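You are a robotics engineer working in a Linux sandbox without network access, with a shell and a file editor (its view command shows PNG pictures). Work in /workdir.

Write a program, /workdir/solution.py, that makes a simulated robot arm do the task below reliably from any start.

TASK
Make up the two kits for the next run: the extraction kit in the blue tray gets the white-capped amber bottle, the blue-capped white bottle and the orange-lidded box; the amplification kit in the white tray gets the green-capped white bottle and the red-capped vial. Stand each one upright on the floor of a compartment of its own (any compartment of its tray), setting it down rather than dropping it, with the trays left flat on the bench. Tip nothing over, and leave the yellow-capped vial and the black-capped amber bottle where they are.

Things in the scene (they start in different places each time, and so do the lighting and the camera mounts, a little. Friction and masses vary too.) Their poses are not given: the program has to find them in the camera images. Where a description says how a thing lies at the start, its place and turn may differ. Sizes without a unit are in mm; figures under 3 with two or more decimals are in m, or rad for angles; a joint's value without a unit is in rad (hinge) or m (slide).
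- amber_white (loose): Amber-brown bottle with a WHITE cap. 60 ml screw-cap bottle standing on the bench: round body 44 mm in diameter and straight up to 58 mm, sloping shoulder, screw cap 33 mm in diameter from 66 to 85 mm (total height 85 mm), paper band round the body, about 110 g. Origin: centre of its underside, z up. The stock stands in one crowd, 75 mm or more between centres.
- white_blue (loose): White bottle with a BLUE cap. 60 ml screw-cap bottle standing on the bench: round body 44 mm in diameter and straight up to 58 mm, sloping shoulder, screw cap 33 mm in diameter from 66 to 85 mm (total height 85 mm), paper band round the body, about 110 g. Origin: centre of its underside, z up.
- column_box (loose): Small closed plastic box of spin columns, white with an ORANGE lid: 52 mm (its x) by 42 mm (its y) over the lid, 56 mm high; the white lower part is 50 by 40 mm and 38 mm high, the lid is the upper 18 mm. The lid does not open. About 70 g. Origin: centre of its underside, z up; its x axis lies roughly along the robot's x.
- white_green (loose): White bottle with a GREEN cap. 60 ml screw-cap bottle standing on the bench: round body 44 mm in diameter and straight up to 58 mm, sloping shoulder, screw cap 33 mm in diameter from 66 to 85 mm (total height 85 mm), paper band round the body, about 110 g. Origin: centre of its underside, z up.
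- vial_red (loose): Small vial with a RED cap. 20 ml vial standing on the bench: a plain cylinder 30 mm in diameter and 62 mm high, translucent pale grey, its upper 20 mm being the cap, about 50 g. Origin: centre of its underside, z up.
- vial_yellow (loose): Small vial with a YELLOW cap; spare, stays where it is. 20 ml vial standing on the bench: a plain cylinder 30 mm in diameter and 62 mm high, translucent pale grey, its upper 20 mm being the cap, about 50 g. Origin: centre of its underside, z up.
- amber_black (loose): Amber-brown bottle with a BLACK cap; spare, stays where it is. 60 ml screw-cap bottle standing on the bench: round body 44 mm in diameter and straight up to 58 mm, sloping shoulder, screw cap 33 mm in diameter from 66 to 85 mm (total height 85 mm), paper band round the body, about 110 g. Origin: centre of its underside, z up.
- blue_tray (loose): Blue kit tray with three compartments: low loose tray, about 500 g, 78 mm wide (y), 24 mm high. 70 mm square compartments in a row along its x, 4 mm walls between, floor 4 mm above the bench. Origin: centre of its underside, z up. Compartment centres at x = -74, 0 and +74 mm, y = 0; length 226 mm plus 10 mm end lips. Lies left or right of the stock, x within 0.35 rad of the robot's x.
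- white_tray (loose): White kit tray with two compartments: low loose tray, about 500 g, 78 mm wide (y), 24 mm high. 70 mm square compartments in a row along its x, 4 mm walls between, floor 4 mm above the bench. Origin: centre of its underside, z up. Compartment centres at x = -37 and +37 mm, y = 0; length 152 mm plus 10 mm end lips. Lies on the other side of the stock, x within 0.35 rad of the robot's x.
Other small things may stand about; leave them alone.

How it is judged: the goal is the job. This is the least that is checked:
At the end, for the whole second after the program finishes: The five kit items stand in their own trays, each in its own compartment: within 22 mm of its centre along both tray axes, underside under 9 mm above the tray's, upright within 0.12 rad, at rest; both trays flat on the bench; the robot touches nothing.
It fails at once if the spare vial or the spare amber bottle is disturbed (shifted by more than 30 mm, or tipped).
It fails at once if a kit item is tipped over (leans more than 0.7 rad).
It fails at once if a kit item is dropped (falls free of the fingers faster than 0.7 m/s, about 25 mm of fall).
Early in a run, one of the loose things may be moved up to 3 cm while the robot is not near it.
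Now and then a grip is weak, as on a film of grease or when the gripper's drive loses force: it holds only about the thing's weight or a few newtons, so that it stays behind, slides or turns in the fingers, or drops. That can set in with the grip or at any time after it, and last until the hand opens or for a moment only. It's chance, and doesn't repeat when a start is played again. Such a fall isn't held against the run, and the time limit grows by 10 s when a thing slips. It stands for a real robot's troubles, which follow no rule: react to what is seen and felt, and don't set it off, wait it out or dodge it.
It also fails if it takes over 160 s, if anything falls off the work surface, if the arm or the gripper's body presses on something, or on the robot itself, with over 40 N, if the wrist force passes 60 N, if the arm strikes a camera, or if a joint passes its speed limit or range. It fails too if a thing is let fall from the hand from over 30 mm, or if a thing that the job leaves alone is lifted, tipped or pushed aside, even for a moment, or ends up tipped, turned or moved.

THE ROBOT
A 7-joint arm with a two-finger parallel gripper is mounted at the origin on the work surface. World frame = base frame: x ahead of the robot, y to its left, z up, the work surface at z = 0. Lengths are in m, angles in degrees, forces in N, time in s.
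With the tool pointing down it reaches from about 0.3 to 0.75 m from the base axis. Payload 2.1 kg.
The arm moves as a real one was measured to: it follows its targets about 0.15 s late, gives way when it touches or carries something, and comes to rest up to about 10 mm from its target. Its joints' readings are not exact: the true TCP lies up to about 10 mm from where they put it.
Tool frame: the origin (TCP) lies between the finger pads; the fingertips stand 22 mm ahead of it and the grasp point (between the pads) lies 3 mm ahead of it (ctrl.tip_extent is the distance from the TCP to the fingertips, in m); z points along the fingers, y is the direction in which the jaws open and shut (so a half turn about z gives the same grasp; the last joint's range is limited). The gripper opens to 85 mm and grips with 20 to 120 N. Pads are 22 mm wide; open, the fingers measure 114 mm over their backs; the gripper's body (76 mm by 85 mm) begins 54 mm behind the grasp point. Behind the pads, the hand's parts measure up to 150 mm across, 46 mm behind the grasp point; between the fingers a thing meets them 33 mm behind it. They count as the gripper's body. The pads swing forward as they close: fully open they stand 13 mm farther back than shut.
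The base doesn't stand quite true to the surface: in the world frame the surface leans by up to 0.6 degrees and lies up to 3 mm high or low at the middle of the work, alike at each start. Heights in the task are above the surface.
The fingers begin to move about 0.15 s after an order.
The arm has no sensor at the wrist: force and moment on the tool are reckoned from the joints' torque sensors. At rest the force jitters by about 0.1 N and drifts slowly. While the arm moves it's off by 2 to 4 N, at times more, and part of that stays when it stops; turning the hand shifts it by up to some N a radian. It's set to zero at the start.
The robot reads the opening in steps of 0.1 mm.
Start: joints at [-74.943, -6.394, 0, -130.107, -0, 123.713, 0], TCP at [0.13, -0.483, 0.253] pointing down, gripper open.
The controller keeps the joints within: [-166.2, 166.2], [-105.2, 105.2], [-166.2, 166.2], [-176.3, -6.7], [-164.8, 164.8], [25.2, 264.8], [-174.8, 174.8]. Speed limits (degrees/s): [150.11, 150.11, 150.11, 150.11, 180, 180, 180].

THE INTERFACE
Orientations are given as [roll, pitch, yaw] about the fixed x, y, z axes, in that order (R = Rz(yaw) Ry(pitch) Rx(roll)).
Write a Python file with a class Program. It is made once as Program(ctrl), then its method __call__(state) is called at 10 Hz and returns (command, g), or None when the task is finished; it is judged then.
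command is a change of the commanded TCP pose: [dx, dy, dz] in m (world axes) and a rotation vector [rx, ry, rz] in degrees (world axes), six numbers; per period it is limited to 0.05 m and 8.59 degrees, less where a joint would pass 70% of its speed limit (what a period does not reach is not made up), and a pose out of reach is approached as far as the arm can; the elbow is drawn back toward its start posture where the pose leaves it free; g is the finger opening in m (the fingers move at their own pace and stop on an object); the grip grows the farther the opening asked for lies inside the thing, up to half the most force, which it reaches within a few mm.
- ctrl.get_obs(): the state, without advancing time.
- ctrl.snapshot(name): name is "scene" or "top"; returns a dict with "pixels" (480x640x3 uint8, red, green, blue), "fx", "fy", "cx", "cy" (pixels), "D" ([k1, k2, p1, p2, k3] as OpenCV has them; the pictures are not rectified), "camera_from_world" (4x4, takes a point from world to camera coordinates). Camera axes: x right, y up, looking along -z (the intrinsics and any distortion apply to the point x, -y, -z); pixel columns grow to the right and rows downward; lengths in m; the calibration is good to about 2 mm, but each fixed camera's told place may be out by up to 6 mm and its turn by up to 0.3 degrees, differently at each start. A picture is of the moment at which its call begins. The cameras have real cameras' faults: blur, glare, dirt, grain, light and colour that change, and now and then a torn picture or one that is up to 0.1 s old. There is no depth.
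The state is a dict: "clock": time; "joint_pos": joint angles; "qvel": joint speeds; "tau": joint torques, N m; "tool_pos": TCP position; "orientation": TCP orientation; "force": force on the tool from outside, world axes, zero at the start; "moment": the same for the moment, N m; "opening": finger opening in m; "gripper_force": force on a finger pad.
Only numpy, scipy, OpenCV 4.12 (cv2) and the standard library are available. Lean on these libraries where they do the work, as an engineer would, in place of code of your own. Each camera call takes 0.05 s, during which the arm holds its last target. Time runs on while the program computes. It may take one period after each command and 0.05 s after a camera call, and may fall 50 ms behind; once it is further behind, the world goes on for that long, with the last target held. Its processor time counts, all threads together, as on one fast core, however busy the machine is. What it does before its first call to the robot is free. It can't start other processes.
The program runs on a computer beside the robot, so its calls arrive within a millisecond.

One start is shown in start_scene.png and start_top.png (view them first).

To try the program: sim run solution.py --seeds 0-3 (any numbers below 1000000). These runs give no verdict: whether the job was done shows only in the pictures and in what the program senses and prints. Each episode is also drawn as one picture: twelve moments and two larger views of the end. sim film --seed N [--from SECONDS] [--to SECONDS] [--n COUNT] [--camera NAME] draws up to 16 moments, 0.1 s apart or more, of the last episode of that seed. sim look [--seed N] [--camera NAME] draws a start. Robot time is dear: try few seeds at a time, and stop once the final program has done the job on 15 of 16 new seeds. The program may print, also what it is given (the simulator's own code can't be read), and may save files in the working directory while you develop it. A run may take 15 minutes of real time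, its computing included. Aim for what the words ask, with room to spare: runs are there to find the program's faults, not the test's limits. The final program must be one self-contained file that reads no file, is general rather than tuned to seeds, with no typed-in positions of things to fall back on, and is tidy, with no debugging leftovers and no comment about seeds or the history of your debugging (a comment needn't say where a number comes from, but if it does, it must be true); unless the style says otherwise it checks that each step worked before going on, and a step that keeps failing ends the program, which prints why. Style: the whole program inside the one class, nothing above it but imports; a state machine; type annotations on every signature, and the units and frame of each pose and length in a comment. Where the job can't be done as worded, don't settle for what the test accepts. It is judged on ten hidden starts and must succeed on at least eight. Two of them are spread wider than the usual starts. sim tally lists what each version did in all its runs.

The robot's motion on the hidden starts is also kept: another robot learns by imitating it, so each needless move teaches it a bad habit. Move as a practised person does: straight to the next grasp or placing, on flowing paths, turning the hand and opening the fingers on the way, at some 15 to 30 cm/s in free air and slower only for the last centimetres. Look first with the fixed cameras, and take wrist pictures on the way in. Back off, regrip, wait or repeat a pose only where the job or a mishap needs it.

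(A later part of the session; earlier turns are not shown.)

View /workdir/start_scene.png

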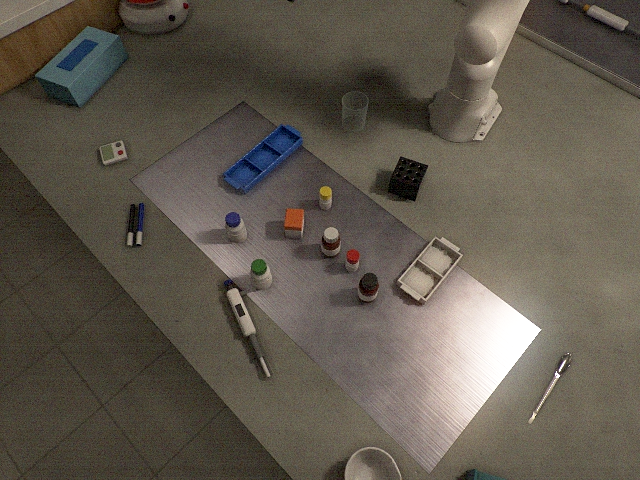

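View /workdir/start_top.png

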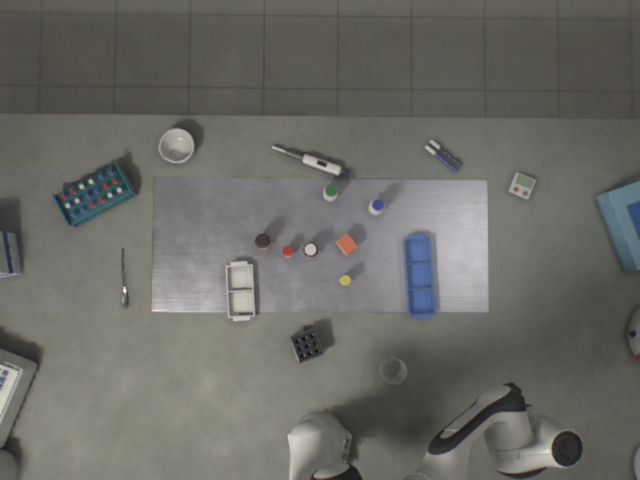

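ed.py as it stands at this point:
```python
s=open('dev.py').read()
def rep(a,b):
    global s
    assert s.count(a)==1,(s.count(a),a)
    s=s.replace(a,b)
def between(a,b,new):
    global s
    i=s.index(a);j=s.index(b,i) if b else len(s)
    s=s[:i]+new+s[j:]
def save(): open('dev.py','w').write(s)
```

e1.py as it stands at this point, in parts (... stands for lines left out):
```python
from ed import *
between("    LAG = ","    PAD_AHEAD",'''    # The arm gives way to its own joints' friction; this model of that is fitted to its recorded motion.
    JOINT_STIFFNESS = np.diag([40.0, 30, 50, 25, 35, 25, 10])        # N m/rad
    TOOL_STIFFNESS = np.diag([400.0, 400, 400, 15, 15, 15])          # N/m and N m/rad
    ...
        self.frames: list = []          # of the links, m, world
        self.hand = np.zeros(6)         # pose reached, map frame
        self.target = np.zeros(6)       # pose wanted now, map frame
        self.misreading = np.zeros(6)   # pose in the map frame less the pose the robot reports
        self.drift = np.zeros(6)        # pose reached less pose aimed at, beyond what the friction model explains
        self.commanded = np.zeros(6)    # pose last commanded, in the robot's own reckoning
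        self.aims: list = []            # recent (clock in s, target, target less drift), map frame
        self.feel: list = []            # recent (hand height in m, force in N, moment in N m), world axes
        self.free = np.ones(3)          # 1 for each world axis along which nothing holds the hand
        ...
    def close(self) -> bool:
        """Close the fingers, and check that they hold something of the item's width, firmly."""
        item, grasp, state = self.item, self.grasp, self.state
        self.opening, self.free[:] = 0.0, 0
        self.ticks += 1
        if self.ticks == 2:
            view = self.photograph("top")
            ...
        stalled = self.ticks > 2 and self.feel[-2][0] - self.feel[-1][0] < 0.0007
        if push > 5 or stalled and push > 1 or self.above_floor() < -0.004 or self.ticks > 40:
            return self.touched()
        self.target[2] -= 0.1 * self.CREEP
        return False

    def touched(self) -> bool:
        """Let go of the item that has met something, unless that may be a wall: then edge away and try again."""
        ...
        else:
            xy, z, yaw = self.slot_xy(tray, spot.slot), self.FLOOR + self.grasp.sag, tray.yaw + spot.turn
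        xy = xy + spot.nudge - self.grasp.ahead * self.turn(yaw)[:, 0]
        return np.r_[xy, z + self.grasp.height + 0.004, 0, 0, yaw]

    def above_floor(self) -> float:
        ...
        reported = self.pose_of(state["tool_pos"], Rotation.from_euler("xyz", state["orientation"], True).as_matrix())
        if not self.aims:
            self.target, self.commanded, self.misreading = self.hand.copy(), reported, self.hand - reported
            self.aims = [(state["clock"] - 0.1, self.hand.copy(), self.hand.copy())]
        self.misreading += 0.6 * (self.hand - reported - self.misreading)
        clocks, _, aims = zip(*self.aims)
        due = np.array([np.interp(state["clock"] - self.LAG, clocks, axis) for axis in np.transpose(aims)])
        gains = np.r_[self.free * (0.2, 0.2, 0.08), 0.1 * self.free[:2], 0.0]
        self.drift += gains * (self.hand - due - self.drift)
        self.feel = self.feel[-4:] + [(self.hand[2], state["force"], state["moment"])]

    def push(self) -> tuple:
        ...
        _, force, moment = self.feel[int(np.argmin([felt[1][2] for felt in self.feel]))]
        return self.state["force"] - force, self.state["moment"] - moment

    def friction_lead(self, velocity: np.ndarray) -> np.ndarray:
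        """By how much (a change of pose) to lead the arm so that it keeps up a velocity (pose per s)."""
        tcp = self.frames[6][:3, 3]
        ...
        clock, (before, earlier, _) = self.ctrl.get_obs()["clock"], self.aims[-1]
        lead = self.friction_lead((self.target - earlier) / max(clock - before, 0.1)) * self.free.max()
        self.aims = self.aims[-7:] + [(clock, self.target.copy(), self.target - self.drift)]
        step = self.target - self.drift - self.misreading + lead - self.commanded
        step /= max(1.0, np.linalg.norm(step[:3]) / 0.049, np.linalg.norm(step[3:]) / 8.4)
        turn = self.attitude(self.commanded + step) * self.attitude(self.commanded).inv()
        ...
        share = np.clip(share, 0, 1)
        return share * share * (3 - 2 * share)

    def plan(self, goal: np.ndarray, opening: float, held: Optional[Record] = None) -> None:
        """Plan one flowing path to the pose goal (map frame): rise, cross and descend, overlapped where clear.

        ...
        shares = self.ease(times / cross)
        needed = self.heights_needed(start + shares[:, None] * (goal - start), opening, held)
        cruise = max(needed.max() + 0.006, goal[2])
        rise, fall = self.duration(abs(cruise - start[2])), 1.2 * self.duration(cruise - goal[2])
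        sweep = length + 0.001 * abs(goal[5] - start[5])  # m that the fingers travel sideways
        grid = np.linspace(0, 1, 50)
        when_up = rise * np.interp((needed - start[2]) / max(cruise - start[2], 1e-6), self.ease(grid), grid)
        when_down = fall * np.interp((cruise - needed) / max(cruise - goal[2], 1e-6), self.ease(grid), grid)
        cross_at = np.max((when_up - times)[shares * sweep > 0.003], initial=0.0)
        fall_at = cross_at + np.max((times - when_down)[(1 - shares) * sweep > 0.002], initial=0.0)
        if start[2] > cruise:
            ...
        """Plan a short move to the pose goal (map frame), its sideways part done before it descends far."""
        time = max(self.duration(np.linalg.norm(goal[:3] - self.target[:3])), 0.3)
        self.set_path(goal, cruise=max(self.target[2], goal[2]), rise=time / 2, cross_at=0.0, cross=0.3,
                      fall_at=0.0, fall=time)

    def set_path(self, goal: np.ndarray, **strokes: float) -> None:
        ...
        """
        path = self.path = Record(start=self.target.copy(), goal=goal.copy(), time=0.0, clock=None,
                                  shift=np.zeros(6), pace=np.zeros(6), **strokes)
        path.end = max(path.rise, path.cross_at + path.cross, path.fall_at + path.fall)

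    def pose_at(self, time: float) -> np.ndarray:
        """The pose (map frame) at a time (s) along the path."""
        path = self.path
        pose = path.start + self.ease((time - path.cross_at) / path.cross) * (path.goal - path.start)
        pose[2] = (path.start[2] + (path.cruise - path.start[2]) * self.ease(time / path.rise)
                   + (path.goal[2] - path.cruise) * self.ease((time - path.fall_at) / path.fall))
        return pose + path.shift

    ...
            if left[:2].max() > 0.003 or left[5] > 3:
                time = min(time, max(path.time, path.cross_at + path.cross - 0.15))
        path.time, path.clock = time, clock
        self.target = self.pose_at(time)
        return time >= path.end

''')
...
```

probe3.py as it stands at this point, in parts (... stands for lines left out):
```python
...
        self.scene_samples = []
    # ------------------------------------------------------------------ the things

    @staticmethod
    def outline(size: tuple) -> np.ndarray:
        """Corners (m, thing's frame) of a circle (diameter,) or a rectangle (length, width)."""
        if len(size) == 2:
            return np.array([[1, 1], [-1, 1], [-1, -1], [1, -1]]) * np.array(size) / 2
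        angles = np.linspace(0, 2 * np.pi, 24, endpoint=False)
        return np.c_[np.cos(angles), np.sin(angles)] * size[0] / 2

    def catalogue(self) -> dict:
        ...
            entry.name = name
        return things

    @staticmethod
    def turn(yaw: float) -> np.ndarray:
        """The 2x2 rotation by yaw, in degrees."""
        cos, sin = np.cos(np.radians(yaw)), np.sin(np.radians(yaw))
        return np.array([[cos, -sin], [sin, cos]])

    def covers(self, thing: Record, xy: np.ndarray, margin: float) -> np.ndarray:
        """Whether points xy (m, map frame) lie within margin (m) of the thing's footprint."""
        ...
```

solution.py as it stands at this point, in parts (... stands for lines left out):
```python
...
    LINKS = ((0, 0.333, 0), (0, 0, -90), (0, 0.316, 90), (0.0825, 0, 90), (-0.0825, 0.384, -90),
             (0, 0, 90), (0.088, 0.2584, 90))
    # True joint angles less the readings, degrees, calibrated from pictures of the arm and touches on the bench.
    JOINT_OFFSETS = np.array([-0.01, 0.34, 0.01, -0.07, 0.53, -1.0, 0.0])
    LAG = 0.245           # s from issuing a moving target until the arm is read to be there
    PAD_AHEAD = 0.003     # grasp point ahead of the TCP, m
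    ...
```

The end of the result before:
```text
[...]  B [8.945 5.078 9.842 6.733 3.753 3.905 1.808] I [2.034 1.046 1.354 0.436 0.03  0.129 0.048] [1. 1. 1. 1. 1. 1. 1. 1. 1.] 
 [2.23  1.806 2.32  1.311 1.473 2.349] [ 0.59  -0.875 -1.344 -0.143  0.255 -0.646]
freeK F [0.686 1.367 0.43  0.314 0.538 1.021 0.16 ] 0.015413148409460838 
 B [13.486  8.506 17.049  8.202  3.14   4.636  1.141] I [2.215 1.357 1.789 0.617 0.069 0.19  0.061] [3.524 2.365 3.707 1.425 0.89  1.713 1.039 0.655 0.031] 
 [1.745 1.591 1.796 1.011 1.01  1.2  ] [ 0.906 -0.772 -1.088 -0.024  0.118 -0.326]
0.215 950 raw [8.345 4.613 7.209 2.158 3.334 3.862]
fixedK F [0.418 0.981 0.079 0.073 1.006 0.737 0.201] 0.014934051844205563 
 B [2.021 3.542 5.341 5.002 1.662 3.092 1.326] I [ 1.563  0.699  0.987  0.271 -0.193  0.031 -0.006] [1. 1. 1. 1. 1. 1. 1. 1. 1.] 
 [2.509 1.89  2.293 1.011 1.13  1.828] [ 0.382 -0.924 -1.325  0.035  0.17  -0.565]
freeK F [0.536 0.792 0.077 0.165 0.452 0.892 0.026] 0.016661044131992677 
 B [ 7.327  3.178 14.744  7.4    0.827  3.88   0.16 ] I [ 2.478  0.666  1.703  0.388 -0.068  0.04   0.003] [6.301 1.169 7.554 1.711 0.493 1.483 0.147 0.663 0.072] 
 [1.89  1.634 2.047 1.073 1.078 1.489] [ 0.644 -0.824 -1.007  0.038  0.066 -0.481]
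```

```bash
cd /workdir; cat > e2.py <<'E'
from ed import *
between("    # The arm gives way","    FLANGE",'''    # The arm gives way to its own friction and inertia; this model of that is fitted to its recorded motion.
    JOINT_STIFFNESS = np.diag([40.0, 30, 50, 25, 35, 25, 10])          # N m/rad
    TOOL_STIFFNESS = np.diag([400.0, 400, 400, 15, 15, 15])            # N/m and N m/rad
    DRY_FRICTION = np.array([0.6, 1.05, 0.45, 0.15, 0.9, 0.72, 0.19])  # N m
    DAMPING = np.array([5.0, 4.2, 7.3, 5.7, 2.6, 3.4, 1.5])            # N m s/rad
    INERTIA = np.array([1.8, 0.85, 1.15, 0.35, 0.0, 0.07, 0.02])       # kg m^2
    LAG = 0.20            # s from issuing a moving target until the arm is read to be there
''')
rep("[-0.01, 0.34, 0.01, -0.07, 0.53, -1.0, 0.0]","[-0.01, 0.34, 0.01, -0.07, 0.53, -1.0, 0.0]")
rep("        self.misreading = np.zeros(6) ","        self.motion = np.zeros((2, 6))  # the target's velocity and acceleration, per s and per s^2\n        self.misreading = np.zeros(6) ")
rep("recent (clock in s, target, target less drift), map frame","recent (clock in s, target less drift in the map frame)")
rep("self.aims = [(state[\"clock\"] - 0.1, self.hand.copy(), self.hand.copy())]","self.aims = [(state[\"clock\"] - 0.1, self.hand.copy())]")
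rep("clocks, _, aims = zip","clocks, aims = zip")
rep("(0.2, 0.2, 0.08)","(0.14, 0.14, 0.08)")
rep("        self.feel = self.feel[-4:]","        self.motion = np.zeros((2, 6))\n        self.feel = self.feel[-4:]")
between("    def friction_lead","        step = self.target",'''    def lead(self) -> np.ndarray:
        """By how much (a change of pose) to lead the arm so that it keeps up with the target's motion."""
        tcp = self.frames[6][:3, 3]
        jacobian = np.array([np.r_[np.cross(f[:3, 2], tcp - f[:3, 3]), f[:3, 2]] for f in self.frames]).T
        to_radians = np.r_[1, 1, 1, np.radians([1, 1, 1])]
        speeds, accelerations = self.motion * to_radians @ np.linalg.pinv(jacobian).T
        torques = self.DRY_FRICTION * np.tanh(speeds / 0.02) + self.DAMPING * speeds + self.INERTIA * accelerations
        stiffness = self.JOINT_STIFFNESS + jacobian.T @ self.TOOL_STIFFNESS @ jacobian
        return jacobian @ np.linalg.solve(stiffness, torques) / to_radians

    def command(self) -> np.ndarray:
        """The step (m and degrees, world axes) from the last commanded pose to the one that yields the target."""
        clock = self.ctrl.get_obs()["clock"]
        self.aims = self.aims[-7:] + [(clock, self.target - self.drift)]
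''')
rep("self.misreading + lead -","self.misreading + self.lead() -")
rep("        self.target[2] -= 0.1 * self.CREEP\n","        self.target[2] -= 0.1 * self.CREEP\n        self.motion[0, 2] = -self.CREEP\n")
rep('''        self.target = self.pose_at(time)
''','''        before, self.target, after = (self.pose_at(time + step) for step in (-0.1, 0.0, 0.1))
        self.motion = np.array([(after - before) / 0.2 + path.pace / 0.1, (after - 2 * self.target + before) / 0.01])
''')
rep('''    def plan(self''','''    @staticmethod
    def ease_out(share: np.ndarray) -> np.ndarray:
        """The same for a descent, which slows early and ends gently."""
        share = np.clip(share, 0, 1)
        return 1 - (1 - share) ** 3 * (1 + 3 * share)

    def plan(self''')
rep("1.2 * self.duration(cruise - goal[2])","1.45 * self.duration(cruise - goal[2])")
rep("1e-6), self.ease(grid), grid)\n        cross_at","1e-6), self.ease_out(grid), grid)\n        cross_at")
rep("self.ease((time - path.fall_at)","self.ease_out((time - path.fall_at)")
rep("fall_at=0.0, fall=time)","fall_at=0.0, fall=1.45 * time)")
rep("path.fall_at + path.fall)\n","path.fall_at + 0.92 * path.fall)\n")
rep("z + self.grasp.height + 0.004","z + self.grasp.height + 0.003")
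rep("        self.opening, self.free[:] = 0.0, 0\n","        self.opening, self.free[:] = 0.0, 0\n")
save()
E
python3 e2.py; mkdir -p old; for f in data/r_*; do mv $f data/r_a${f#data/r_}; done;  sim run dev.py --seeds 4-9 > o.txt; grep -v -e wrist\  -e '  slot' o.txt
```

```text
seed 4: ran (38.05 s, 0.75 s of it while the program computed)
  peaks (forces smoothed over 0.04 s; joint_speed as a share of its limit): {'wrist_N': 8.7, 'joint_speed': 0.33}
  printed:
    [  0.0 s] tag 2087
    [  0.0 s] -> column_box [0.664 0.11 ] yaw 2 open 0.070 cost 0.43 cruise 0.129
    [  5.5 s]   close err [-2.1 -2.8  0.4 -0.8 -0.2 -0.8] late 0.05
    [  5.6 s] blue_tray is 18 mm from where it was
    [  5.6 s]   top 0.87 dyaw -0.1 hand dist 0.34
    [  5.9 s]   grip 0.0408 force 63.5 ticks 4 err [ 1.8 -2.   1.8 -0.3 -0.4 -0.6]
    [  8.0 s]   rim err [-2.6 -1.3 10.7 -0.3 -0.1  0.8]
    [  8.6 s]   touch set_down 4 dz 0.2 push 8.5 err [-1.  -0.3 -2.8  0.2  0.3 -0.5]
    [  8.8 s] -> white_blue [0.474 0.198] yaw 0 open 0.072 cost 0.00 cruise 0.129
    [  9.9 s]   check column_box scene 0.94 off [0.8 6.2] hand-frame [-0.4  5.7] yaw -1 at [0.53 0.4 ]
    [ 11.2 s]   close err [-3.6  0.5  0.1 -0.1  0.5 -0.6] late 0.08
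    [ 11.6 s]   grip 0.0413 force 60.6 ticks 5 err [-0.3  1.1  1.5  0.   0.1 -0.7]
    [ 13.4 s]   rim err [-4.8 -0.3 14.4 -0.1  0.1  0.2]
    [ 14.1 s]   touch set_down 5 dz -0.8 push 5.9 err [-0.5 -0.9 -3.8 -0.   0.1 -0.1]
    [ 14.4 s] -> vial_red [0.562 0.141] yaw 0 open 0.058 cost 0.00 cruise 0.133
    [ 17.0 s]   close err [-1.7 -1.6  1.4 -0.8 -0.  -0.2] late 0.03
    [ 17.1 s]   check white_blue top 0.82 off [-0.1  6.7] hand-frame [-1.7  6.7] yaw -0 at [0.46 0.4 ]
    [ 17.4 s]   grip 0.0282 force 59.0 ticks 5 err [ 1.7  0.5  1.2 -0.6 -0.3 -0.2]
    [ 20.5 s]   rim err [-3.5  0.9 11.6 -0.1  0.2 -0.6]
    [ 21.0 s]   touch set_down 3 dz 2.7 push 1.1 err [ 0.7  2.5 -0.3  0.2 -0.2 -0.4]
    [ 21.3 s] -> amber_white [ 0.685 -0.144] yaw 0 open 0.072 cost 0.00 cruise 0.129
    [ 23.7 s]   close err [-2.2  1.9  2.6  0.6  0.1  0.1] late 0.01
    [ 23.8 s]   check vial_red top 0.91 off [3.7 4.9] hand-frame [2.8 3. ] yaw -0 at [ 0.58 -0.39]
    [ 24.2 s]   grip 0.0416 force 61.4 ticks 5 err [ 2.3  0.8  2.4  0.5 -0.4  0.1]
    [ 26.6 s]   unseen white_blue scene 0.46/0.82
    [ 26.9 s]   unseen white_blue scene 0.45/0.82
    [ 27.7 s]   rim err [-2.1 -0.1 18.6  0.3  0.3  0.1]
    [ 28.4 s]   touch set_down 5 dz 0.4 push 7.3 err [-0.1 -0.8 -2.6 -0.   0.   0.2]
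    [ 28.7 s] -> white_green [0.406 0.142] yaw 0 open 0.072 cost 0.00 cruise 0.133
    [ 30.1 s]   check amber_white scene 0.81 off [-4.3  4.7] hand-frame [-6.4  5.1] yaw 0 at [0.38 0.4 ]
    [ 31.2 s]   close err [-1.1 -2.2  1.  -0.6  0.2 -0.7] late 0.08
    [ 31.6 s]   grip 0.0413 force 60.7 ticks 5 err [ 0.5 -0.4  0.7 -0.5  0.  -0.5]
    [ 34.7 s]   rim err [-4.8  1.  17.5 -0.4  0.2 -0.3]
    [ 35.2 s]   touch set_down 3 dz 1.1 push 2.6 err [ 1.7  2.1 -1.9  0.4 -0.4 -0.2]
    [ 36.6 s]   check white_green scene 0.80 off [ 4.9 -3.3] hand-frame [ 2.6 -2.4] yaw 0 at [ 0.51 -0.4 ]
    [ 36.6 s] both kits are made up
seed 5: ran (37.78 s, 0.72 s of it while the program computed)
  peaks (forces smoothed over 0.04 s; joint_speed as a share of its limit): {'wrist_N': 8.54, 'joint_speed': 0.43}
  printed:
    [  0.0 s] tag 9304
    [  0.0 s] -> white_green [ 0.496 -0.152] yaw -40 open 0.072 cost 0.31 cruise 0.129
    [  2.9 s] column_box is 24 mm from where it was
    [  2.9 s]   scene 0.93 dyaw -0.1 hand dist 0.26
    [  3.9 s]   close err [ 2.1  0.8  2.2  0.6 -0.   0.2] late 0.02
    [  4.4 s]   grip 0.0414 force 60.6 ticks 5 err [ 2.2 -1.2 -0.6  0.2  0.   0.2]
    [  7.7 s]   rim err [-1.8 -2.6 13.2  0.   0.2  0.1]
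    [  8.2 s]   touch set_down 3 dz 1.2 push 2.3 err [ 1.6 -2.4 -1.8 -0.3 -0.4  0.1]
    [  8.6 s] -> white_blue [0.54  0.182] yaw -30 open 0.072 cost 0.12 cruise 0.133
    [ 11.0 s]   close err [-1.6  0.2  3.2 -0.2  0.1 -0.6] late 0.01
    [ 11.1 s]   check white_green top 0.77 off [2.4 2.9] hand-frame [-2.1  1. ] yaw -40 at [0.4  0.42]
    [ 11.5 s]   grip 0.0413 force 60.6 ticks 5 err [ 1.3  0.5  1.1 -0.1 -0.2 -0.6]
    [ 14.4 s]   rim err [-2.1  0.6 18.3 -0.2  0.3 -0.3]
    [ 14.9 s]   touch set_down 3 dz 1.3 push 2.7 err [-0.5  1.5 -1.7 -0.1  0.3 -0.3]
    [ 15.3 s] -> column_box [ 0.621 -0.004] yaw -24 open 0.070 cost 0.08 cruise 0.133
    [ 16.8 s]   check white_blue top 0.79 off [5.8 0.2] hand-frame [4.4 0.5] yaw -30 at [ 0.43 -0.3 ]
    [ 18.2 s]   close err [-3.   1.   0.3  0.5  0.2 -0. ] late 0.05
    [ 18.6 s]   grip 0.0408 force 62.2 ticks 5 err [ 1.8  0.   2.5  0.4 -0.3 -0.1]
    [ 20.6 s]   rim err [-3.5  1.4 15.5 -0.3  0.3 -0.6]
    [ 21.2 s]   touch set_down 4 dz 0.0 push 19.1 err [-1.  -0.2 -3.  -0.3  0.4 -0.5]
    [ 21.5 s] -> vial_red [ 0.648 -0.199] yaw -10 open 0.058 cost 0.02 cruise 0.129
    [ 23.7 s]   close err [-2.4  2.4 -0.5  0.5  0.2  0. ] late 0.08
    [ 24.2 s]   grip 0.0282 force 59.0 ticks 5 err [ 1.4  0.5  2.2  0.4 -0.2 -0. ]
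    [ 25.0 s]   check column_box top 0.92 off [4.1 1.1] hand-frame [4.  1.9] yaw -12 at [ 0.57 -0.33]
    [ 27.7 s]   rim err [-2.3 -1.1 12.5  0.2  0.4  0.2]
    [ 28.3 s]   touch set_down 4 dz -0.3 push 21.0 err [-0.1 -2.1 -3.3 -0.1  0.1  0.2]
    [ 28.6 s] -> amber_white [0.616 0.142] yaw 35 open 0.072 cost 0.37 cruise 0.129
    [ 31.2 s]   close err [-2.3  0.1 -1.1 -0.1  0.2 -1.1] late 0.08
    [ 31.3 s]   check vial_red top 0.89 off [-2.   4.2] hand-frame [-2.7  5.5] yaw -10 at [0.47 0.4 ]
    [ 31.7 s]   grip 0.0416 force 60.7 ticks 5 err [ 2.   0.3  1.9  0.  -0.3 -1.1]
    [ 34.4 s]   rim err [-3.6 -0.4 18.6 -0.5  0.3 -0.3]
    [ 34.9 s]   touch set_down 3 dz 1.7 push 1.2 err [ 0.4  1.3 -1.3 -0.2  0.3 -0.1]
    [ 36.3 s]   check amber_white scene 0.69 off [ 0.8 -1.3] hand-frame [-2.5 -1.1] yaw 15 at [ 0.5  -0.32]
    [ 36.3 s] both kits are made up
seed 6: stopped at 51.44 s: the program stopped with an error, or used up its computing time (51.44 s, 0.69 s of it while the program computed)
  peaks (forces smoothed over 0.04 s; joint_speed as a share of its limit): {'wrist_N': 9.8, 'joint_speed': 0.48}
  printed:
    [  0.0 s] tag 0829
    [  0.0 s] -> amber_white [ 0.508 -0.066] yaw -40 open 0.072 cost 0.31 cruise 0.129
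    [  4.4 s]   close err [ 0.1  0.9  1.5  0.5 -0.   0. ] late 0.04
    [  4.8 s]   grip 0.0418 force 61.4 ticks 5 err [ 2.2 -1.4  0.4  0.  -0.2  0. ]
    [  7.0 s]   rim err [-3.4  2.  13.9 -0.3  0.2 -0.3]
    [  7.6 s]   touch set_down 4 dz -0.1 push 6.6 err [-1.6  0.7 -3.1 -0.2  0.3 -0.3]
    [  8.0 s] -> white_blue [0.463 0.01 ] yaw -40 open 0.072 cost 0.12 cruise 0.133
    [  9.5 s]   check amber_white top 0.77 off [ 4.7 -0.6] hand-frame [1.9 1.8] yaw -40 at [ 0.5  -0.39]
    [  9.9 s] white_tray is 11 mm from where it was
    [  9.9 s]   scene 0.54 dyaw 0.3 hand dist 0.41
    [ 11.1 s]   close err [-1.1  1.1  4.5  0.6  0.2  0.2] late 0.00
    [ 11.2 s] white_tray is 11 mm from where it was
    [ 11.2 s]   top 0.78 dyaw -0.4 hand dist 0.29
    [ 11.5 s]   grip 0.0414 force 60.7 ticks 4 err [-0.8  0.5 -0.2  0.5  0.2  0.1]
    [ 14.2 s]   rim err [-5.7  2.  13.4 -0.3 -0.1 -0.4]
    [ 14.7 s]   touch set_down 3 dz 3.0 push 2.3 err [-0.6 -0.2 -0.  -0.4 -0.3 -0.3]
    [ 15.1 s] -> white_green [0.601 0.023] yaw -40 open 0.072 cost 0.12 cruise 0.133
    [ 16.6 s]   check white_blue top 0.69 off [ 8.2 -3.3] hand-frame [4.6 1.8] yaw -40 at [ 0.65 -0.39]
    [ 18.3 s]   close err [-1.7  0.5  0.2  0.8  0.4  0.1] late 0.09
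    [ 18.7 s]   grip 0.0413 force 60.6 ticks 5 err [ 0.5 -0.1  0.8  0.7  0.1  0.1]
    [ 20.7 s]   rim err [-4.8  0.3 15.3  0.3  0.4  0.2]
    [ 21.4 s]   touch set_down 5 dz -0.8 push 5.8 err [ 0.2 -0.9 -3.8 -0.1  0.2  0. ]
    [ 21.7 s] -> vial_red [0.529 0.134] yaw -40 open 0.058 cost 0.12 cruise 0.133
    [ 24.0 s]   close err [-2.7 -1.   3.1 -0.4  0.3 -0.4] late 0.02
    [ 24.1 s]   check white_green top 0.80 off [1.8 2.4] hand-frame [-2.6  1.5] yaw -40 at [0.57 0.31]
    [ 24.4 s]   grip 0.0283 force 59.0 ticks 5 err [-0.6 -0.6  0.5 -0.3  0.1 -0.4]
    [ 25.1 s] white_tray is 11 mm from where it was
    [ 25.1 s]   scene 0.53 dyaw 0.3 hand dist 0.14
    [ 25.4 s]   check white_green scene 0.75 off [ 0.4 13.1] hand-frame [-9.8  4.8] yaw -40 at [0.57 0.3 ]
    [ 25.4 s] white_green is 11 mm from where it was
    [ 25.4 s]   scene 0.75 dyaw 0.0 hand dist 0.12
    [ 26.1 s]   rim err [-5.2  3.7 14.8 -0.3  0.1 -1.1]
    [ 26.6 s]   touch set_down 3 dz 2.7 push 1.4 err [-1.1 -0.2 -0.3 -0.2  0.1 -0.8]
    [ 26.8 s] -> column_box [0.61  0.195] yaw 43 open 0.070 cost 0.45 cruise 0.133
    [ 29.2 s]   close err [-3.   0.4  2.7 -0.1  0.1 -1.1] late 0.03
    [ 29.6 s]   grip 0.0408 force 63.7 ticks 5 err [ 1.1 -0.4  2.5 -0.1 -0.2 -0.7]
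    [ 29.8 s] column_box is slipping
    [ 29.8 s]   SLIP 0.0418 11.3 at [ 6.120e-01  1.940e-01  5.800e-02  1.400e-02 -3.270e-01  4.203e+01] t 0.2/4.0
    [ 29.8 s]   steady 0.0418 11.3 [ 6.120e-01  1.940e-01  5.800e-02  1.400e-02 -3.270e-01  4.203e+01]
    [ 29.9 s]   steady 0.0419 7.3 [ 0.613  0.192  0.067  0.233 -0.36  41.991]
    [ 30.0 s]   rim err [ 4.4 -3.5 14.2  0.3 -0.7 -0.7]
    [ 30.6 s]   touch set_down 3 dz 1.8 push 1.0 err [-0.6 -1.9 -1.2 -0.2  0.2 -0.4]
    [ 31.4 s]   grip 0.0407 force 64.2 ticks 5 err [ 3.1 -0.7  3.4 -0.3 -0.2 -0.2]
    [ 32.8 s]   check vial_red top 0.92 off [1.8 1.1] hand-frame [0.1 1.6] yaw -15 at [0.5  0.28]
    [ 32.8 s] white_tray is 11 mm from where it was
    [ 32.8 s]   top 0.76 dyaw -0.4 hand dist 0.31
    [ 33.3 s]   check white_green top 0.82 off [1.5 2.4] hand-frame [ 9.6 -5. ] yaw -40 at [0.56 0.32]
    [ 33.3 s] white_green is 11 mm from where it was
    [ 33.3 s]   top 0.82 dyaw 0.0 hand dist 0.47
    [ 33.3 s]   check vial_red top 0.91 off [ 2.8 -9.8] hand-frame [ 6.4 -8.6] yaw -15 at [0.5  0.29]
    [ 33.3 s] vial_red is 11 mm from where it was
    [ 33.3 s]   top 0.91 dyaw 0.0 hand dist 0.45
    [ 34.3 s] white_tray is 11 mm from where it was
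    [ 34.3 s]   scene 0.52 dyaw 0.4 hand dist 0.67
    [ 34.6 s]   check white_green scene 0.76 off [-0.  12.8] hand-frame [-9.9  4.8] yaw -40 at [0.57 0.3 ]
    [ 34.6 s] white_green is 11 mm from where it was
    [ 34.6 s]   scene 0.76 dyaw 0.0 hand dist 0.69
    [ 34.6 s]   check vial_red scene 0.90 off [0.9 1.5] hand-frame [-7.3  8.4] yaw -15 at [0.51 0.27]
    [ 34.6 s] vial_red is 11 mm from where it was
    [ 34.6 s]   scene 0.90 dyaw 0.0 hand dist 0.66
    [ 35.9 s]   rim err [-1.   2.2 11.2  0.7 -0.3  0.2]
    [ 36.6 s]   touch set_down 5 dz 1.0 push 5.0 err [-0.8  1.4 -2.   0.1  0.2  0.4]
    [ 36.6 s] white_tray is 11 mm from where it was
    [ 36.6 s]   top 0.77 dyaw -0.5 hand dist 0.68
    [ 37.9 s]   check column_box scene 0.88 off [2.8 2.3] hand-frame [3.1 1.6] yaw -1 at [ 0.57 -0.39]
    [ 37.9 s]   check white_green scene 0.75 off [0.8 2.4] hand-frame [ 9.4 -5.2] yaw -40 at [0.56 0.32]
    [ 37.9 s] white_green is 11 mm from where it was
    [ 37.9 s]   scene 0.75 dyaw 0.0 hand dist 0.72
    [ 37.9 s]   check vial_red scene 0.90 off [ 2.  -9.4] hand-frame [ 6.5 -8.6] yaw -15 at [0.5  0.29]
    [ 37.9 s] vial_red is 11 mm from where it was
    [ 37.9 s]   scene 0.90 dyaw 0.0 hand dist 0.69
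    [ 37.9 s] white_tray is 11 mm from where it was
    [ 37.9 s]   scene 0.53 dyaw 0.5 hand dist 0.70
    [ 38.1 s]   check white_green top 0.82 off [ 0.2 12.7] hand-frame [-9.2  5.4] yaw -40 at [0.57 0.3 ]
    [ 38.1 s] white_green is 11 mm from where it was
    [ 38.1 s]   top 0.82 dyaw 0.0 hand dist 0.70
    [ 38.1 s]   unseen white_blue top 0.58/0.91
    [ 38.1 s]   check vial_red top 0.92 off [1.4 1.4] hand-frame [-6.   8.7] yaw -15 at [0.5  0.27]
    [ 38.1 s] vial_red is 10 mm from where it was
    [ 38.1 s]   top 0.92 dyaw 0.0 hand dist 0.67
    [ 38.1 s] white_tray is 11 mm from where it was
    [ 38.1 s]   top 0.77 dyaw -0.5 hand dist 0.68
    [ 38.3 s]   check white_green scene 0.75 off [1.1 2.5] hand-frame [ 9.4 -5.2] yaw -40 at [0.56 0.32]
    [ 38.3 s] white_green is 11 mm from where it was
    [ 38.3 s]   scene 0.75 dyaw 0.0 hand dist 0.72
    [ 38.3 s]   check vial_red scene 0.90 off [ 2.  -9.7] hand-frame [ 6.1 -8.7] yaw -15 at [0.5  0.29]
    [ 38.3 s] vial_red is 10 mm from where it was
    [ 38.3 s]   scene 0.90 dyaw 0.0 hand dist 0.68
    [ 38.3 s] white_tray is 11 mm from where it was
    [ 38.3 s]   scene 0.52 dyaw 0.5 hand dist 0.69
    [ 40.4 s]   found white_green [0.568 0.315] {'top': 0.800453782081604, 'scene': 0.7603791952133179}
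    [ 40.4 s]   check vial_red top 0.91 off [1.2 1.4] hand-frame [-6.3  8.6] yaw -15 at [0.5  0.27]
    [ 40.4 s] vial_red is 11 mm from where it was
    [ 40.4 s]   top 0.91 dyaw 0.0 hand dist 0.27
    [ 40.4 s] white_tray is 11 mm from where it was
    [ 40.4 s]   top 0.77 dyaw -0.5 hand dist 0.28
    [ 41.0 s] white_green is 11 mm from where it was
    [ 41.0 s]   scene 0.76 dyaw 0.0 hand dist 0.31
    [ 41.0 s]   check vial_red scene 0.90 off [ 2.  -9.5] hand-frame [ 6.3 -8.6] yaw -15 at [0.5  0.29]
    [ 41.0 s] vial_red is 11 mm from where it was
    [ 41.0 s]   scene 0.90 dyaw 0.0 hand dist 0.28
    [ 41.0 s] white_tray is 11 mm from where it was
    [ 41.0 s]   scene 0.52 dyaw 0.5 hand dist 0.29
    [ 41.2 s]   check white_green top 0.82 off [ 0.3 12.6] hand-frame [-9.4  5.2] yaw -40 at [0.57 0.3 ]
    [ 41.2 s] white_green is 11 mm from where it was
    [ 41.2 s]   top 0.82 dyaw 0.0 hand dist 0.29
    [ 41.2 s]   check vial_red top 0.91 off [1.5 1.3] hand-frame [-6.   8.7] yaw -15 at [0.5  0.27]
    [ 41.2 s] vial_red is 11 mm from where it was
    [ 41.2 s]   top 0.91 dyaw 0.0 hand dist 0.25
    [ 41.2 s]   unseen amber_black top 0.55/0.82
    [ 41.2 s] white_tray is 11 mm from where it was
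    [ 41.2 s]   top 0.77 dyaw -0.5 hand dist 0.28
    [ 41.4 s]   check white_green scene 0.76 off [1.2 2.8] hand-frame [ 9.2 -5.3] yaw -40 at [0.56 0.33]
    [ 41.4 s] white_green is 11 mm from where it was
    [ 41.4 s]   scene 0.76 dyaw 0.0 hand dist 0.31
    [ 41.4 s]   check vial_red scene 0.89 off [ 1.9 -9.5] hand-frame [ 5.8 -8.8] yaw -15 at [0.5  0.29]
    [ 41.4 s] vial_red is 11 mm from where it was
    [ 41.4 s]   scene 0.89 dyaw 0.0 hand dist 0.27
    [ 41.4 s] white_tray is 11 mm from where it was
    [ 41.4 s]   scene 0.52 dyaw 0.5 hand dist 0.28
    [ 42.0 s]   found white_green [0.568 0.315] {'top': 0.8239415884017944, 'scene': 0.7560356259346008}
    [ 42.0 s]   check vial_red top 0.91 off [1.5 1.3] hand-frame [-5.8  8.8] yaw -15 at [0.5  0.27]
    [ 42.0 s] vial_red is 11 mm from where it was
    [ 42.0 s]   top 0.91 dyaw 0.0 hand dist 0.25
    [ 42.0 s]   unseen amber_black top 0.50/0.82
    [ 42.0 s] white_tray is 11 mm from where it was
    [ 42.0 s]   top 0.76 dyaw -0.5 hand dist 0.27
    [ 42.7 s] white_green is 11 mm from where it was
    [ 42.7 s]   scene 0.76 dyaw 0.0 hand dist 0.31
    [ 42.7 s]   check vial_red scene 0.90 off [ 2.  -9.5] hand-frame [ 5.8 -8.8] yaw -15 at [0.5  0.29]
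    [ 42.7 s] vial_red is 11 mm from where it was
    [ 42.7 s]   scene 0.90 dyaw 0.0 hand dist 0.28
    [ 42.7 s] white_tray is 11 mm from where it was
    [ 42.7 s]   scene 0.52 dyaw 0.5 hand dist 0.29
    [ 42.9 s]   check white_green top 0.84 off [ 0.3 12.8] hand-frame [-9.3  5.2] yaw -40 at [0.57 0.3 ]
    [ 42.9 s] white_green is 11 mm from where it was
    [ 42.9 s]   top 0.84 dyaw 0.0 hand dist 0.30
< truncated lines 217-315 >
....76 dyaw -0.5 hand dist 0.28
    [ 48.0 s]   check white_green scene 0.75 off [1.  2.6] hand-frame [ 9.1 -5.4] yaw -40 at [0.56 0.33]
    [ 48.0 s] white_green is 11 mm from where it was
    [ 48.0 s]   scene 0.75 dyaw 0.0 hand dist 0.31
    [ 48.0 s]   check vial_red scene 0.90 off [ 2.1 -9.4] hand-frame [ 6.  -8.7] yaw -15 at [0.5  0.29]Traceback (most recent call last):
      File "/workdir/dev.py", line 85, in __call__
        if self.phase is None: __import__('pickle').dump((self.log, self.pics, self.hand_samples), open('/workdir/data/r_%s.pkl' % self.tag, 'wb'))  # DBG
                               ~~~~~~~~~~~~~~~~~~~~~~~~~^^^^^^^^^^^^^^^^^^^^^^^^^^^^^^^^^^^^^^^^^^^^^^^^^^^^^^^^^^^^^^^^^^^^^^^^^^^^^^^^^^^^^^^^^^^
    OSError: [Errno 27] File too large
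    
    [ 48.0 s] vial_red is 11 mm from where it was
    [ 48.0 s]   scene 0.90 dyaw 0.0 hand dist 0.27
    [ 48.0 s] white_tray is 11 mm from where it was
    [ 48.0 s]   scene 0.53 dyaw 0.5 hand dist 0.28
    [ 48.6 s]   found white_green [0.568 0.314] {'top': 0.8080844283103943, 'scene': 0.7575751543045044}
    [ 48.6 s]   check vial_red top 0.91 off [1.6 1.3] hand-frame [-5.9  8.7] yaw -15 at [0.5  0.27]
    [ 48.6 s] vial_red is 10 mm from where it was
    [ 48.6 s]   top 0.91 dyaw 0.0 hand dist 0.25
    [ 48.6 s]   unseen amber_black top 0.46/0.82
    [ 48.6 s] white_tray is 11 mm from where it was
    [ 48.6 s]   top 0.78 dyaw -0.5 hand dist 0.27
    [ 49.3 s] white_green is 11 mm from where it was
    [ 49.3 s]   scene 0.77 dyaw 0.0 hand dist 0.31
    [ 49.3 s]   check vial_red scene 0.90 off [ 2.  -9.6] hand-frame [ 5.9 -8.8] yaw -15 at [0.5  0.29]
    [ 49.3 s] vial_red is 10 mm from where it was
    [ 49.3 s]   scene 0.90 dyaw 0.0 hand dist 0.28
    [ 49.3 s] white_tray is 11 mm from where it was
    [ 49.3 s]   scene 0.52 dyaw 0.5 hand dist 0.28
    [ 49.5 s]   check white_green top 0.80 off [ 0.6 12.4] hand-frame [-9.   5.5] yaw -40 at [0.57 0.3 ]
    [ 49.5 s] white_green is 11 mm from where it was
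    [ 49.5 s]   top 0.80 dyaw 0.0 hand dist 0.29
    [ 49.5 s]   check vial_red top 0.91 off [1.3 1.4] hand-frame [-6.1  8.7] yaw -15 at [0.5  0.27]
    [ 49.5 s] vial_red is 11 mm from where it was
    [ 49.5 s]   top 0.91 dyaw 0.0 hand dist 0.25
    [ 49.5 s]   unseen amber_black top 0.56/0.82
    [ 49.5 s] white_tray is 11 mm from where it was
    [ 49.5 s]   top 0.77 dyaw -0.6 hand dist 0.28
    [ 49.7 s]   check white_green scene 0.76 off [1.3 2.8] hand-frame [ 9.1 -5.4] yaw -40 at [0.56 0.33]
    [ 49.7 s] white_green is 11 mm from where it was
    [ 49.7 s]   scene 0.76 dyaw 0.0 hand dist 0.31
    [ 49.7 s]   check vial_red scene 0.90 off [ 2.1 -9.4] hand-frame [ 6.1 -8.7] yaw -15 at [0.5  0.29]
    [ 49.7 s] vial_red is 11 mm from where it was
    [ 49.7 s]   scene 0.90 dyaw 0.0 hand dist 0.27
    [ 49.7 s] white_tray is 11 mm from where it was
    [ 49.7 s]   scene 0.52 dyaw 0.6 hand dist 0.28
    [ 50.3 s]   found white_green [0.568 0.315] {'top': 0.8186715841293335, 'scene': 0.7566483616828918}
    [ 50.3 s]   check vial_red top 0.91 off [1.4 1.4] hand-frame [-6.   8.7] yaw -15 at [0.5  0.27]
    [ 50.3 s] vial_red is 11 mm from where it was
    [ 50.3 s]   top 0.91 dyaw 0.0 hand dist 0.25
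    [ 50.3 s]   unseen amber_black top 0.45/0.82
    [ 50.3 s] white_tray is 11 mm from where it was
    [ 50.3 s]   top 0.76 dyaw -0.6 hand dist 0.27
    [ 50.9 s] white_green is 11 mm from where it was
    [ 50.9 s]   scene 0.76 dyaw 0.0 hand dist 0.31
    [ 50.9 s]   check vial_red scene 0.90 off [ 2.1 -9.6] hand-frame [ 6.1 -8.7] yaw -15 at [0.5  0.29]
    [ 50.9 s] vial_red is 11 mm from where it was
    [ 50.9 s]   scene 0.90 dyaw 0.0 hand dist 0.28
    [ 50.9 s] white_tray is 11 mm from where it was
    [ 50.9 s]   scene 0.52 dyaw 0.5 hand dist 0.28
    [ 51.1 s]   check white_green top 0.80 off [ 0.5 12.6] hand-frame [-9.3  5.3] yaw -40 at [0.57 0.3 ]
    [ 51.1 s] white_green is 11 mm from where it was
    [ 51.1 s]   top 0.80 dyaw 0.0 hand dist 0.29
    [ 51.1 s]   check vial_red top 0.91 off [1.4 1.3] hand-frame [-6.1  8.7] yaw -15 at [0.5  0.27]
    [ 51.1 s] vial_red is 11 mm from where it was
    [ 51.1 s]   top 0.91 dyaw 0.0 hand dist 0.25
    [ 51.1 s]   unseen amber_black top 0.55/0.82
    [ 51.1 s] white_tray is 11 mm from where it was
    [ 51.1 s]   top 0.77 dyaw -0.6 hand dist 0.28
    [ 51.3 s]   check white_green scene 0.76 off [1.2 2.6] hand-frame [ 9.2 -5.4] yaw -40 at [0.56 0.33]
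    [ 51.3 s] white_green is 11 mm from where it was
    [ 51.3 s]   scene 0.76 dyaw 0.0 hand dist 0.31
    [ 51.3 s]   check vial_red scene 0.90 off [ 2.  -9.7] hand-frame [ 6.  -8.7] yaw -15 at [0.5  0.29]
    [ 51.3 s] vial_red is 10 mm from where it was
    [ 51.3 s]   scene 0.90 dyaw 0.0 hand dist 0.27
    [ 51.3 s] both kits are made up
seed 7: ran (39.09 s, 0.54 s of it while the program computed)
  peaks (forces smoothed over 0.04 s; joint_speed as a share of its limit): {'wrist_N': 8.95, 'joint_speed': 0.27}
  printed:
    [  0.0 s] tag 0130
    [  0.0 s] -> white_green [ 0.485 -0.222] yaw -40 open 0.072 cost 0.31 cruise 0.129
    [  3.6 s]   close err [ 1.4  1.   0.6  0.5 -0.   0.1] late 0.07
    [  3.7 s] vial_red is 24 mm from where it was
    [  3.7 s]   top 0.92 dyaw 0.0 hand dist 0.42
    [  4.0 s]   grip 0.0415 force 60.7 ticks 4 err [ 2.  -2.  -0.1  0.2 -0.1  0. ]
    [  5.8 s]   rim err [-2.6  3.4  9.6 -0.3  0.2 -0.2]
    [  6.3 s]   touch set_down 4 dz 0.1 push 14.8 err [-1.4  1.1 -2.9 -0.2  0.3 -0.3]
    [  6.6 s] -> white_blue [ 0.49  -0.046] yaw 0 open 0.072 cost 0.23 cruise 0.133
    [  8.2 s]   check white_green top 0.77 off [4.7 0.3] hand-frame [1.7 4.1] yaw -40 at [ 0.45 -0.4 ]
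    [  8.5 s]   unseen white_tray scene 0.48/0.76
    [  9.5 s]   close err [-1.1  1.9  0.7  0.6  0.3  0.1] late 0.08
    [ 10.0 s]   grip 0.0413 force 60.7 ticks 5 err [1.1 0.  0.5 0.3 0.  0. ]
    [ 12.6 s]   rim err [-2.3 -1.3 13.4  0.3  0.3  0. ]
    [ 13.2 s]   touch set_down 4 dz -0.9 push 14.1 err [ 1.3 -1.2 -3.9 -0.4 -0.2  0.2]
    [ 13.5 s] -> vial_red [0.503 0.209] yaw 0 open 0.058 cost 0.00 cruise 0.133
    [ 15.8 s]   close err [-2.6 -0.1  4.  -0.   0.2 -0.4] late 0.00
    [ 15.9 s]   check white_blue top 0.78 off [0.6 6. ] hand-frame [-1.3  5.8] yaw -0 at [0.44 0.39]
    [ 16.2 s]   grip 0.0283 force 59.0 ticks 5 err [-0.7  0.1  0.4  0.1  0.1 -0.4]
    [ 19.7 s]   rim err [-3.   2.2 13.1 -0.4  0.4 -0.3]
    [ 20.2 s]   touch set_down 3 dz 2.0 push 1.2 err [ 1.1  1.5 -1.   0.1  0.1 -0.3]
    [ 20.5 s] -> amber_white [ 0.63  -0.076] yaw 0 open 0.072 cost 0.00 cruise 0.133
    [ 22.4 s]   check vial_red top 0.93 off [ 5.7 -3.2] hand-frame [ 4.4 -1.9] yaw -0 at [ 0.38 -0.42]
    [ 23.7 s]   close err [-2.   0.8  0.6  0.6  0.1  0. ] late 0.06
    [ 24.1 s]   grip 0.0416 force 60.7 ticks 5 err [ 1.7 -0.2  2.   0.5 -0.3 -0. ]
    [ 24.3 s] amber_white is slipping
    [ 24.3 s]   SLIP 0.0432 17.6 at [ 0.632 -0.077  0.065  0.443 -0.323 -0.034] t 0.2/3.4
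    [ 24.3 s]   steady 0.0432 17.6 [ 0.632 -0.077  0.065  0.443 -0.323 -0.034]
    [ 24.4 s]   steady 0.0415 66.1 [ 0.632 -0.078  0.072  0.376 -0.348 -0.057]
    [ 24.5 s]   steady 0.0415 60.9 [ 0.633 -0.078  0.077  0.299 -0.611 -0.054]
    [ 24.6 s]   rim err [ 0.7 -1.3  7.   0.3 -0.3 -0. ]
    [ 25.3 s]   touch set_down 4 dz 1.1 push 6.2 err [-1.2 -0.9 -1.9  0.1  0.2  0.1]
    [ 26.0 s]   grip 0.0414 force 60.6 ticks 4 err [ 2.  -1.5  4.5 -0.1  0.1  0.1]
    [ 29.1 s]   rim err [-0.9 -0.1 12.1  0.1  0.4  0.2]
    [ 29.7 s]   touch set_down 4 dz 0.8 push 7.4 err [ 0.5 -0.6 -2.2 -0.1  0.2  0.2]
    [ 30.1 s] -> column_box [0.606 0.148] yaw 4 open 0.070 cost 0.03 cruise 0.133
    [ 32.8 s]   close err [-2.2 -1.9  2.6 -0.7  0.1 -0.2] late 0.02
    [ 32.9 s]   check amber_white top 0.80 off [-0.5  3.9] hand-frame [-2.7  4.6] yaw 0 at [0.36 0.38]
    [ 33.3 s]   grip 0.0408 force 62.8 ticks 5 err [ 0.6  0.1  1.9 -0.5 -0.3 -0.1]
    [ 36.0 s]   rim err [-1.1 -0.8 13.3  0.2  0.4  0.1]
    [ 36.5 s]   touch set_down 3 dz 1.9 push 2.2 err [-1.3 -1.3 -1.1  0.1  0.5  0.1]
    [ 37.7 s]   check column_box scene 0.90 off [-1.4  3.9] hand-frame [-0.9  4. ] yaw 8 at [0.29 0.37]
    [ 37.7 s] both kits are made up
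seed 8: ran (34.81 s, 0.56 s of it while the program computed)
  peaks (forces smoothed over 0.04 s; joint_speed as a share of its limit): {'wrist_N': 8.25, 'joint_speed': 0.31}
  printed:
    [  0.0 s] tag 5460
    [  0.0 s] -> white_blue [ 0.48  -0.047] yaw -40 open 0.072 cost 0.31 cruise 0.129
    [  1.6 s] blue_tray is 18 mm from where it was
    [  1.6 s]   top 0.82 dyaw -0.0 hand dist 0.65
    [  4.2 s]   close err [1.9 1.2 0.5 0.6 0.1 0. ] late 0.06
    [  4.7 s]   grip 0.0414 force 60.7 ticks 5 err [ 1.4 -1.2 -1.3  0.2  0.2  0. ]
    [  6.4 s]   rim err [-4.3  1.2 17.8  0.2  0.1 -0. ]
    [  7.0 s]   touch set_down 3 dz 1.1 push 1.2 err [ 0.9 -0.2 -1.9 -0.   0.1 -0. ]
    [  7.3 s] -> vial_red [0.443 0.036] yaw -40 open 0.058 cost 0.12 cruise 0.133
    [  9.7 s]   close err [-3.1  1.   0.6 -0.2  0.3  0.2] late 0.09
    [  9.8 s]   check white_blue top 0.59 off [1.6 0.7] hand-frame [-0.1 -0.6] yaw -40 at [0.48 0.21]
    [ 10.1 s]   grip 0.0283 force 59.0 ticks 5 err [ 0.1  0.7  1.2 -0.2 -0.   0.1]
    [ 12.3 s]   rim err [-5.5  0.8 12.2 -0.4 -0.  -0.3]
    [ 13.0 s]   touch set_down 5 dz -0.4 push 3.9 err [ 0.4  1.1 -3.4  0.1 -0.2 -0.2]
    [ 13.2 s] -> amber_white [ 0.587 -0.062] yaw -40 open 0.072 cost 0.12 cruise 0.129
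    [ 15.7 s]   close err [-1.3  1.9  2.8  0.5  0.2  0.1] late 0.01
    [ 15.8 s]   check vial_red top 0.90 off [ 2.7 -1.2] hand-frame [2.  0.6] yaw -40 at [ 0.55 -0.31]
    [ 16.1 s]   grip 0.0418 force 60.7 ticks 5 err [ 0.8  0.7  0.8  0.4 -0.1  0. ]
    [ 17.8 s]   unseen white_blue scene 0.45/0.76
    [ 18.5 s]   rim err [ 0.6 -1.7 15.1 -0.   0.5  0. ]
    [ 19.0 s]   touch set_down 3 dz 1.2 push 1.8 err [-1.2 -0.1 -1.8  0.2  0.6  0.2]
    [ 19.4 s] -> white_green [0.582 0.095] yaw -55 open 0.072 cost 0.33 cruise 0.133
    [ 22.0 s]   close err [-3.  -1.9 -1.1 -0.2  0.   0.3] late 0.18
    [ 22.4 s]   grip 0.0409 force 60.6 ticks 5 err [ 1.5 -0.2  2.6 -0.1 -0.5  0.4]
    [ 23.5 s]   check amber_white top 0.74 off [0.7 0.4] hand-frame [ 0.7 -0.1] yaw -40 at [0.33 0.21]
    [ 24.1 s] white_green is slipping
    [ 24.1 s]   SLIP 0.0430 11.6 at [  0.521  -0.155   0.143   0.658  -0.109 -43.601] t 1.6/2.9
    [ 24.1 s]   steady 0.0430 11.6 [  0.521  -0.155   0.143   0.658  -0.109 -43.601]
    [ 24.2 s]   steady 0.0407 60.6 [  0.513  -0.185   0.144   0.445  -0.231 -42.285]
    [ 24.3 s]   steady 0.0407 60.6 [  0.511  -0.194   0.144   0.381  -0.292 -42.633]
    [ 25.5 s]   rim err [-4.4  1.8 17.5 -0.5  0.2 -0.5]
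    [ 26.0 s]   touch set_down 3 dz 3.9 push 7.4 err [ 0.6  1.7  0.9 -0.4  0.1 -0.3]
    [ 26.4 s] -> column_box [ 0.455 -0.194] yaw -39 open 0.070 cost 0.14 cruise 0.133
    [ 26.4 s]   unseen white_blue scene 0.47/0.76
    [ 26.7 s]   unseen white_blue scene 0.48/0.76
    [ 28.4 s]   close err [-3.5 -0.2  4.2  0.1  0.3  0.1] late 0.00
    [ 28.5 s]   check white_green top 0.78 off [ 3.7 -2. ] hand-frame [ 2.3 -0.1] yaw -35 at [ 0.48 -0.33]
    [ 28.9 s]   grip 0.0409 force 61.8 ticks 5 err [-0.5 -0.7  1.5 -0.   0.   0.2]
    [ 31.6 s]   rim err [-0.   0.2 17.3  0.2  0.2  0. ]
    [ 32.1 s]   touch set_down 3 dz 1.6 push 1.1 err [-1.3  0.2 -1.4  0.1  0.4  0.1]
    [ 33.4 s]   check column_box scene 0.92 off [-0.5  2.1] hand-frame [-0.4  0.9] yaw -2 at [0.4  0.21]
    [ 33.4 s] both kits are made up
seed 9: ran (35.01 s, 0.66 s of it while the program computed)
  peaks (forces smoothed over 0.04 s; joint_speed as a share of its limit): {'wrist_N': 9.01, 'joint_speed': 0.5}
  printed:
    [  0.0 s] tag 0078
    [  0.0 s] -> amber_white [ 0.479 -0.028] yaw 0 open 0.072 cost 0.42 cruise 0.129
    [  1.7 s] white_blue is 24 mm from where it was
    [  1.7 s]   top 0.90 dyaw 0.0 hand dist 0.59
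    [  4.5 s]   close err [1.4 1.  1.  0.7 0.1 0.1] late 0.04
    [  4.6 s] white_tray is 10 mm from where it was
    [  4.6 s]   top 0.60 dyaw 0.1 hand dist 0.36
    [  4.9 s]   grip 0.0419 force 60.7 ticks 4 err [ 1.8 -0.2 -1.3  0.4  0.1  0.1]
    [  5.8 s] white_tray is 10 mm from where it was
    [  5.8 s]   top 0.57 dyaw -0.4 hand dist 0.43
    [  7.0 s]   rim err [-5.1  1.7 17.5  0.1 -0.1 -0.5]
    [  7.6 s]   touch set_down 3 dz 1.3 push 1.5 err [ 2.1 -1.2 -1.7 -0.6 -0.4 -0.5]
    [  8.0 s] -> white_blue [0.533 0.063] yaw -35 open 0.072 cost 0.09 cruise 0.133
    [ 10.3 s]   close err [-2.4  0.5  2.6 -0.2  0.3 -0.3] late 0.04
    [ 10.4 s]   check amber_white top 0.67 off [3.1 6.1] hand-frame [-1.8  2.8] yaw -36 at [0.57 0.29]
    [ 10.4 s]   unseen amber_black top 0.56/0.76
    [ 10.8 s]   grip 0.0413 force 60.6 ticks 5 err [ 0.   0.1  1.  -0.1  0.1 -0.4]
    [ 11.2 s] amber_black is 5 mm from where it was
    [ 11.2 s]   top 0.63 dyaw 0.0 hand dist 0.16
    [ 12.6 s]   rim err [-5.7  0.4 15.4  0.2 -0.1  0.2]
    [ 13.1 s]   touch set_down 3 dz 2.5 push 1.2 err [-0.2 -0.8 -0.5  0.2 -0.1 -0.1]
    [ 13.4 s] -> column_box [0.622 0.129] yaw 10 open 0.070 cost 0.26 cruise 0.133
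    [ 15.6 s]   close err [-3.7  0.1 -0.3 -0.2  0.3 -1. ] late 0.10
    [ 15.7 s]   check white_blue top 0.71 off [2.2 7. ] hand-frame [-3.   4.9] yaw -35 at [0.64 0.27]
    [ 16.1 s]   grip 0.0408 force 63.4 ticks 5 err [ 0.5 -0.4  2.7 -0.2 -0.2 -0.7]
    [ 18.1 s]   rim err [-2.  -1.3 15.1  0.   0.2  0.7]
    [ 18.8 s]   touch set_down 5 dz -0.1 push 8.1 err [-1.2 -0.5 -3.1  0.2  0.2  0.3]
    [ 19.1 s] -> white_green [0.408 0.179] yaw -10 open 0.072 cost 0.03 cruise 0.129
    [ 21.2 s]   close err [-3.5  1.8  0.7  0.1  0.6 -0.9] late 0.07
    [ 21.3 s]   check column_box top 0.74 off [-4.1  4.2] hand-frame [-3.7  4.1] yaw -15 at [0.49 0.31]
    [ 21.7 s]   grip 0.0413 force 60.7 ticks 5 err [-0.4  2.   0.8  0.1  0.2 -0.7]
    [ 23.2 s] amber_black is 5 mm from where it was
    [ 23.2 s]   top 0.73 dyaw 0.0 hand dist 0.20
    [ 25.1 s]   rim err [-3.9  1.2 10.  -0.1 -0.1 -0.5]
    [ 25.6 s]   touch set_down 4 dz -0.4 push 6.5 err [ 0.4  3.2 -3.4  0.5 -0.4 -0.3]
    [ 25.9 s] -> vial_red [0.63  0.012] yaw -10 open 0.058 cost 0.01 cruise 0.133
    [ 27.5 s]   check white_green top 0.83 off [6.9 4. ] hand-frame [4.9 3.6] yaw -10 at [ 0.57 -0.36]
    [ 28.9 s]   close err [-2.   1.6  2.   0.8  0.2 -0.1] late 0.03
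    [ 29.4 s]   grip 0.0282 force 59.0 ticks 5 err [ 1.6  0.6  1.5  0.8 -0.2 -0.2]
    [ 31.7 s]   rim err [-3.1  0.3 15.  -0.2  0.3 -0.4]
    [ 32.3 s]   touch set_down 4 dz 0.1 push 12.3 err [-0.9  0.3 -2.9 -0.2  0.3 -0.3]
    [ 33.7 s]   check vial_red scene 0.88 off [4.9 2.8] hand-frame [4.3 3.4] yaw -10 at [ 0.64 -0.37]
    [ 33.7 s] both kits are made up
seed 4 drawn, picture: /workdir/pics/film_36_4.png
seed 5 drawn, picture: /workdir/pics/film_36_5.png
seed 6 drawn, picture: /workdir/pics/film_36_6.png
seed 7 drawn, picture: /workdir/pics/film_36_7.png
seed 8 drawn, picture: /workdir/pics/film_36_8.png
seed 9 drawn, picture: /workdir/pics/film_36_9.png
6 run
```

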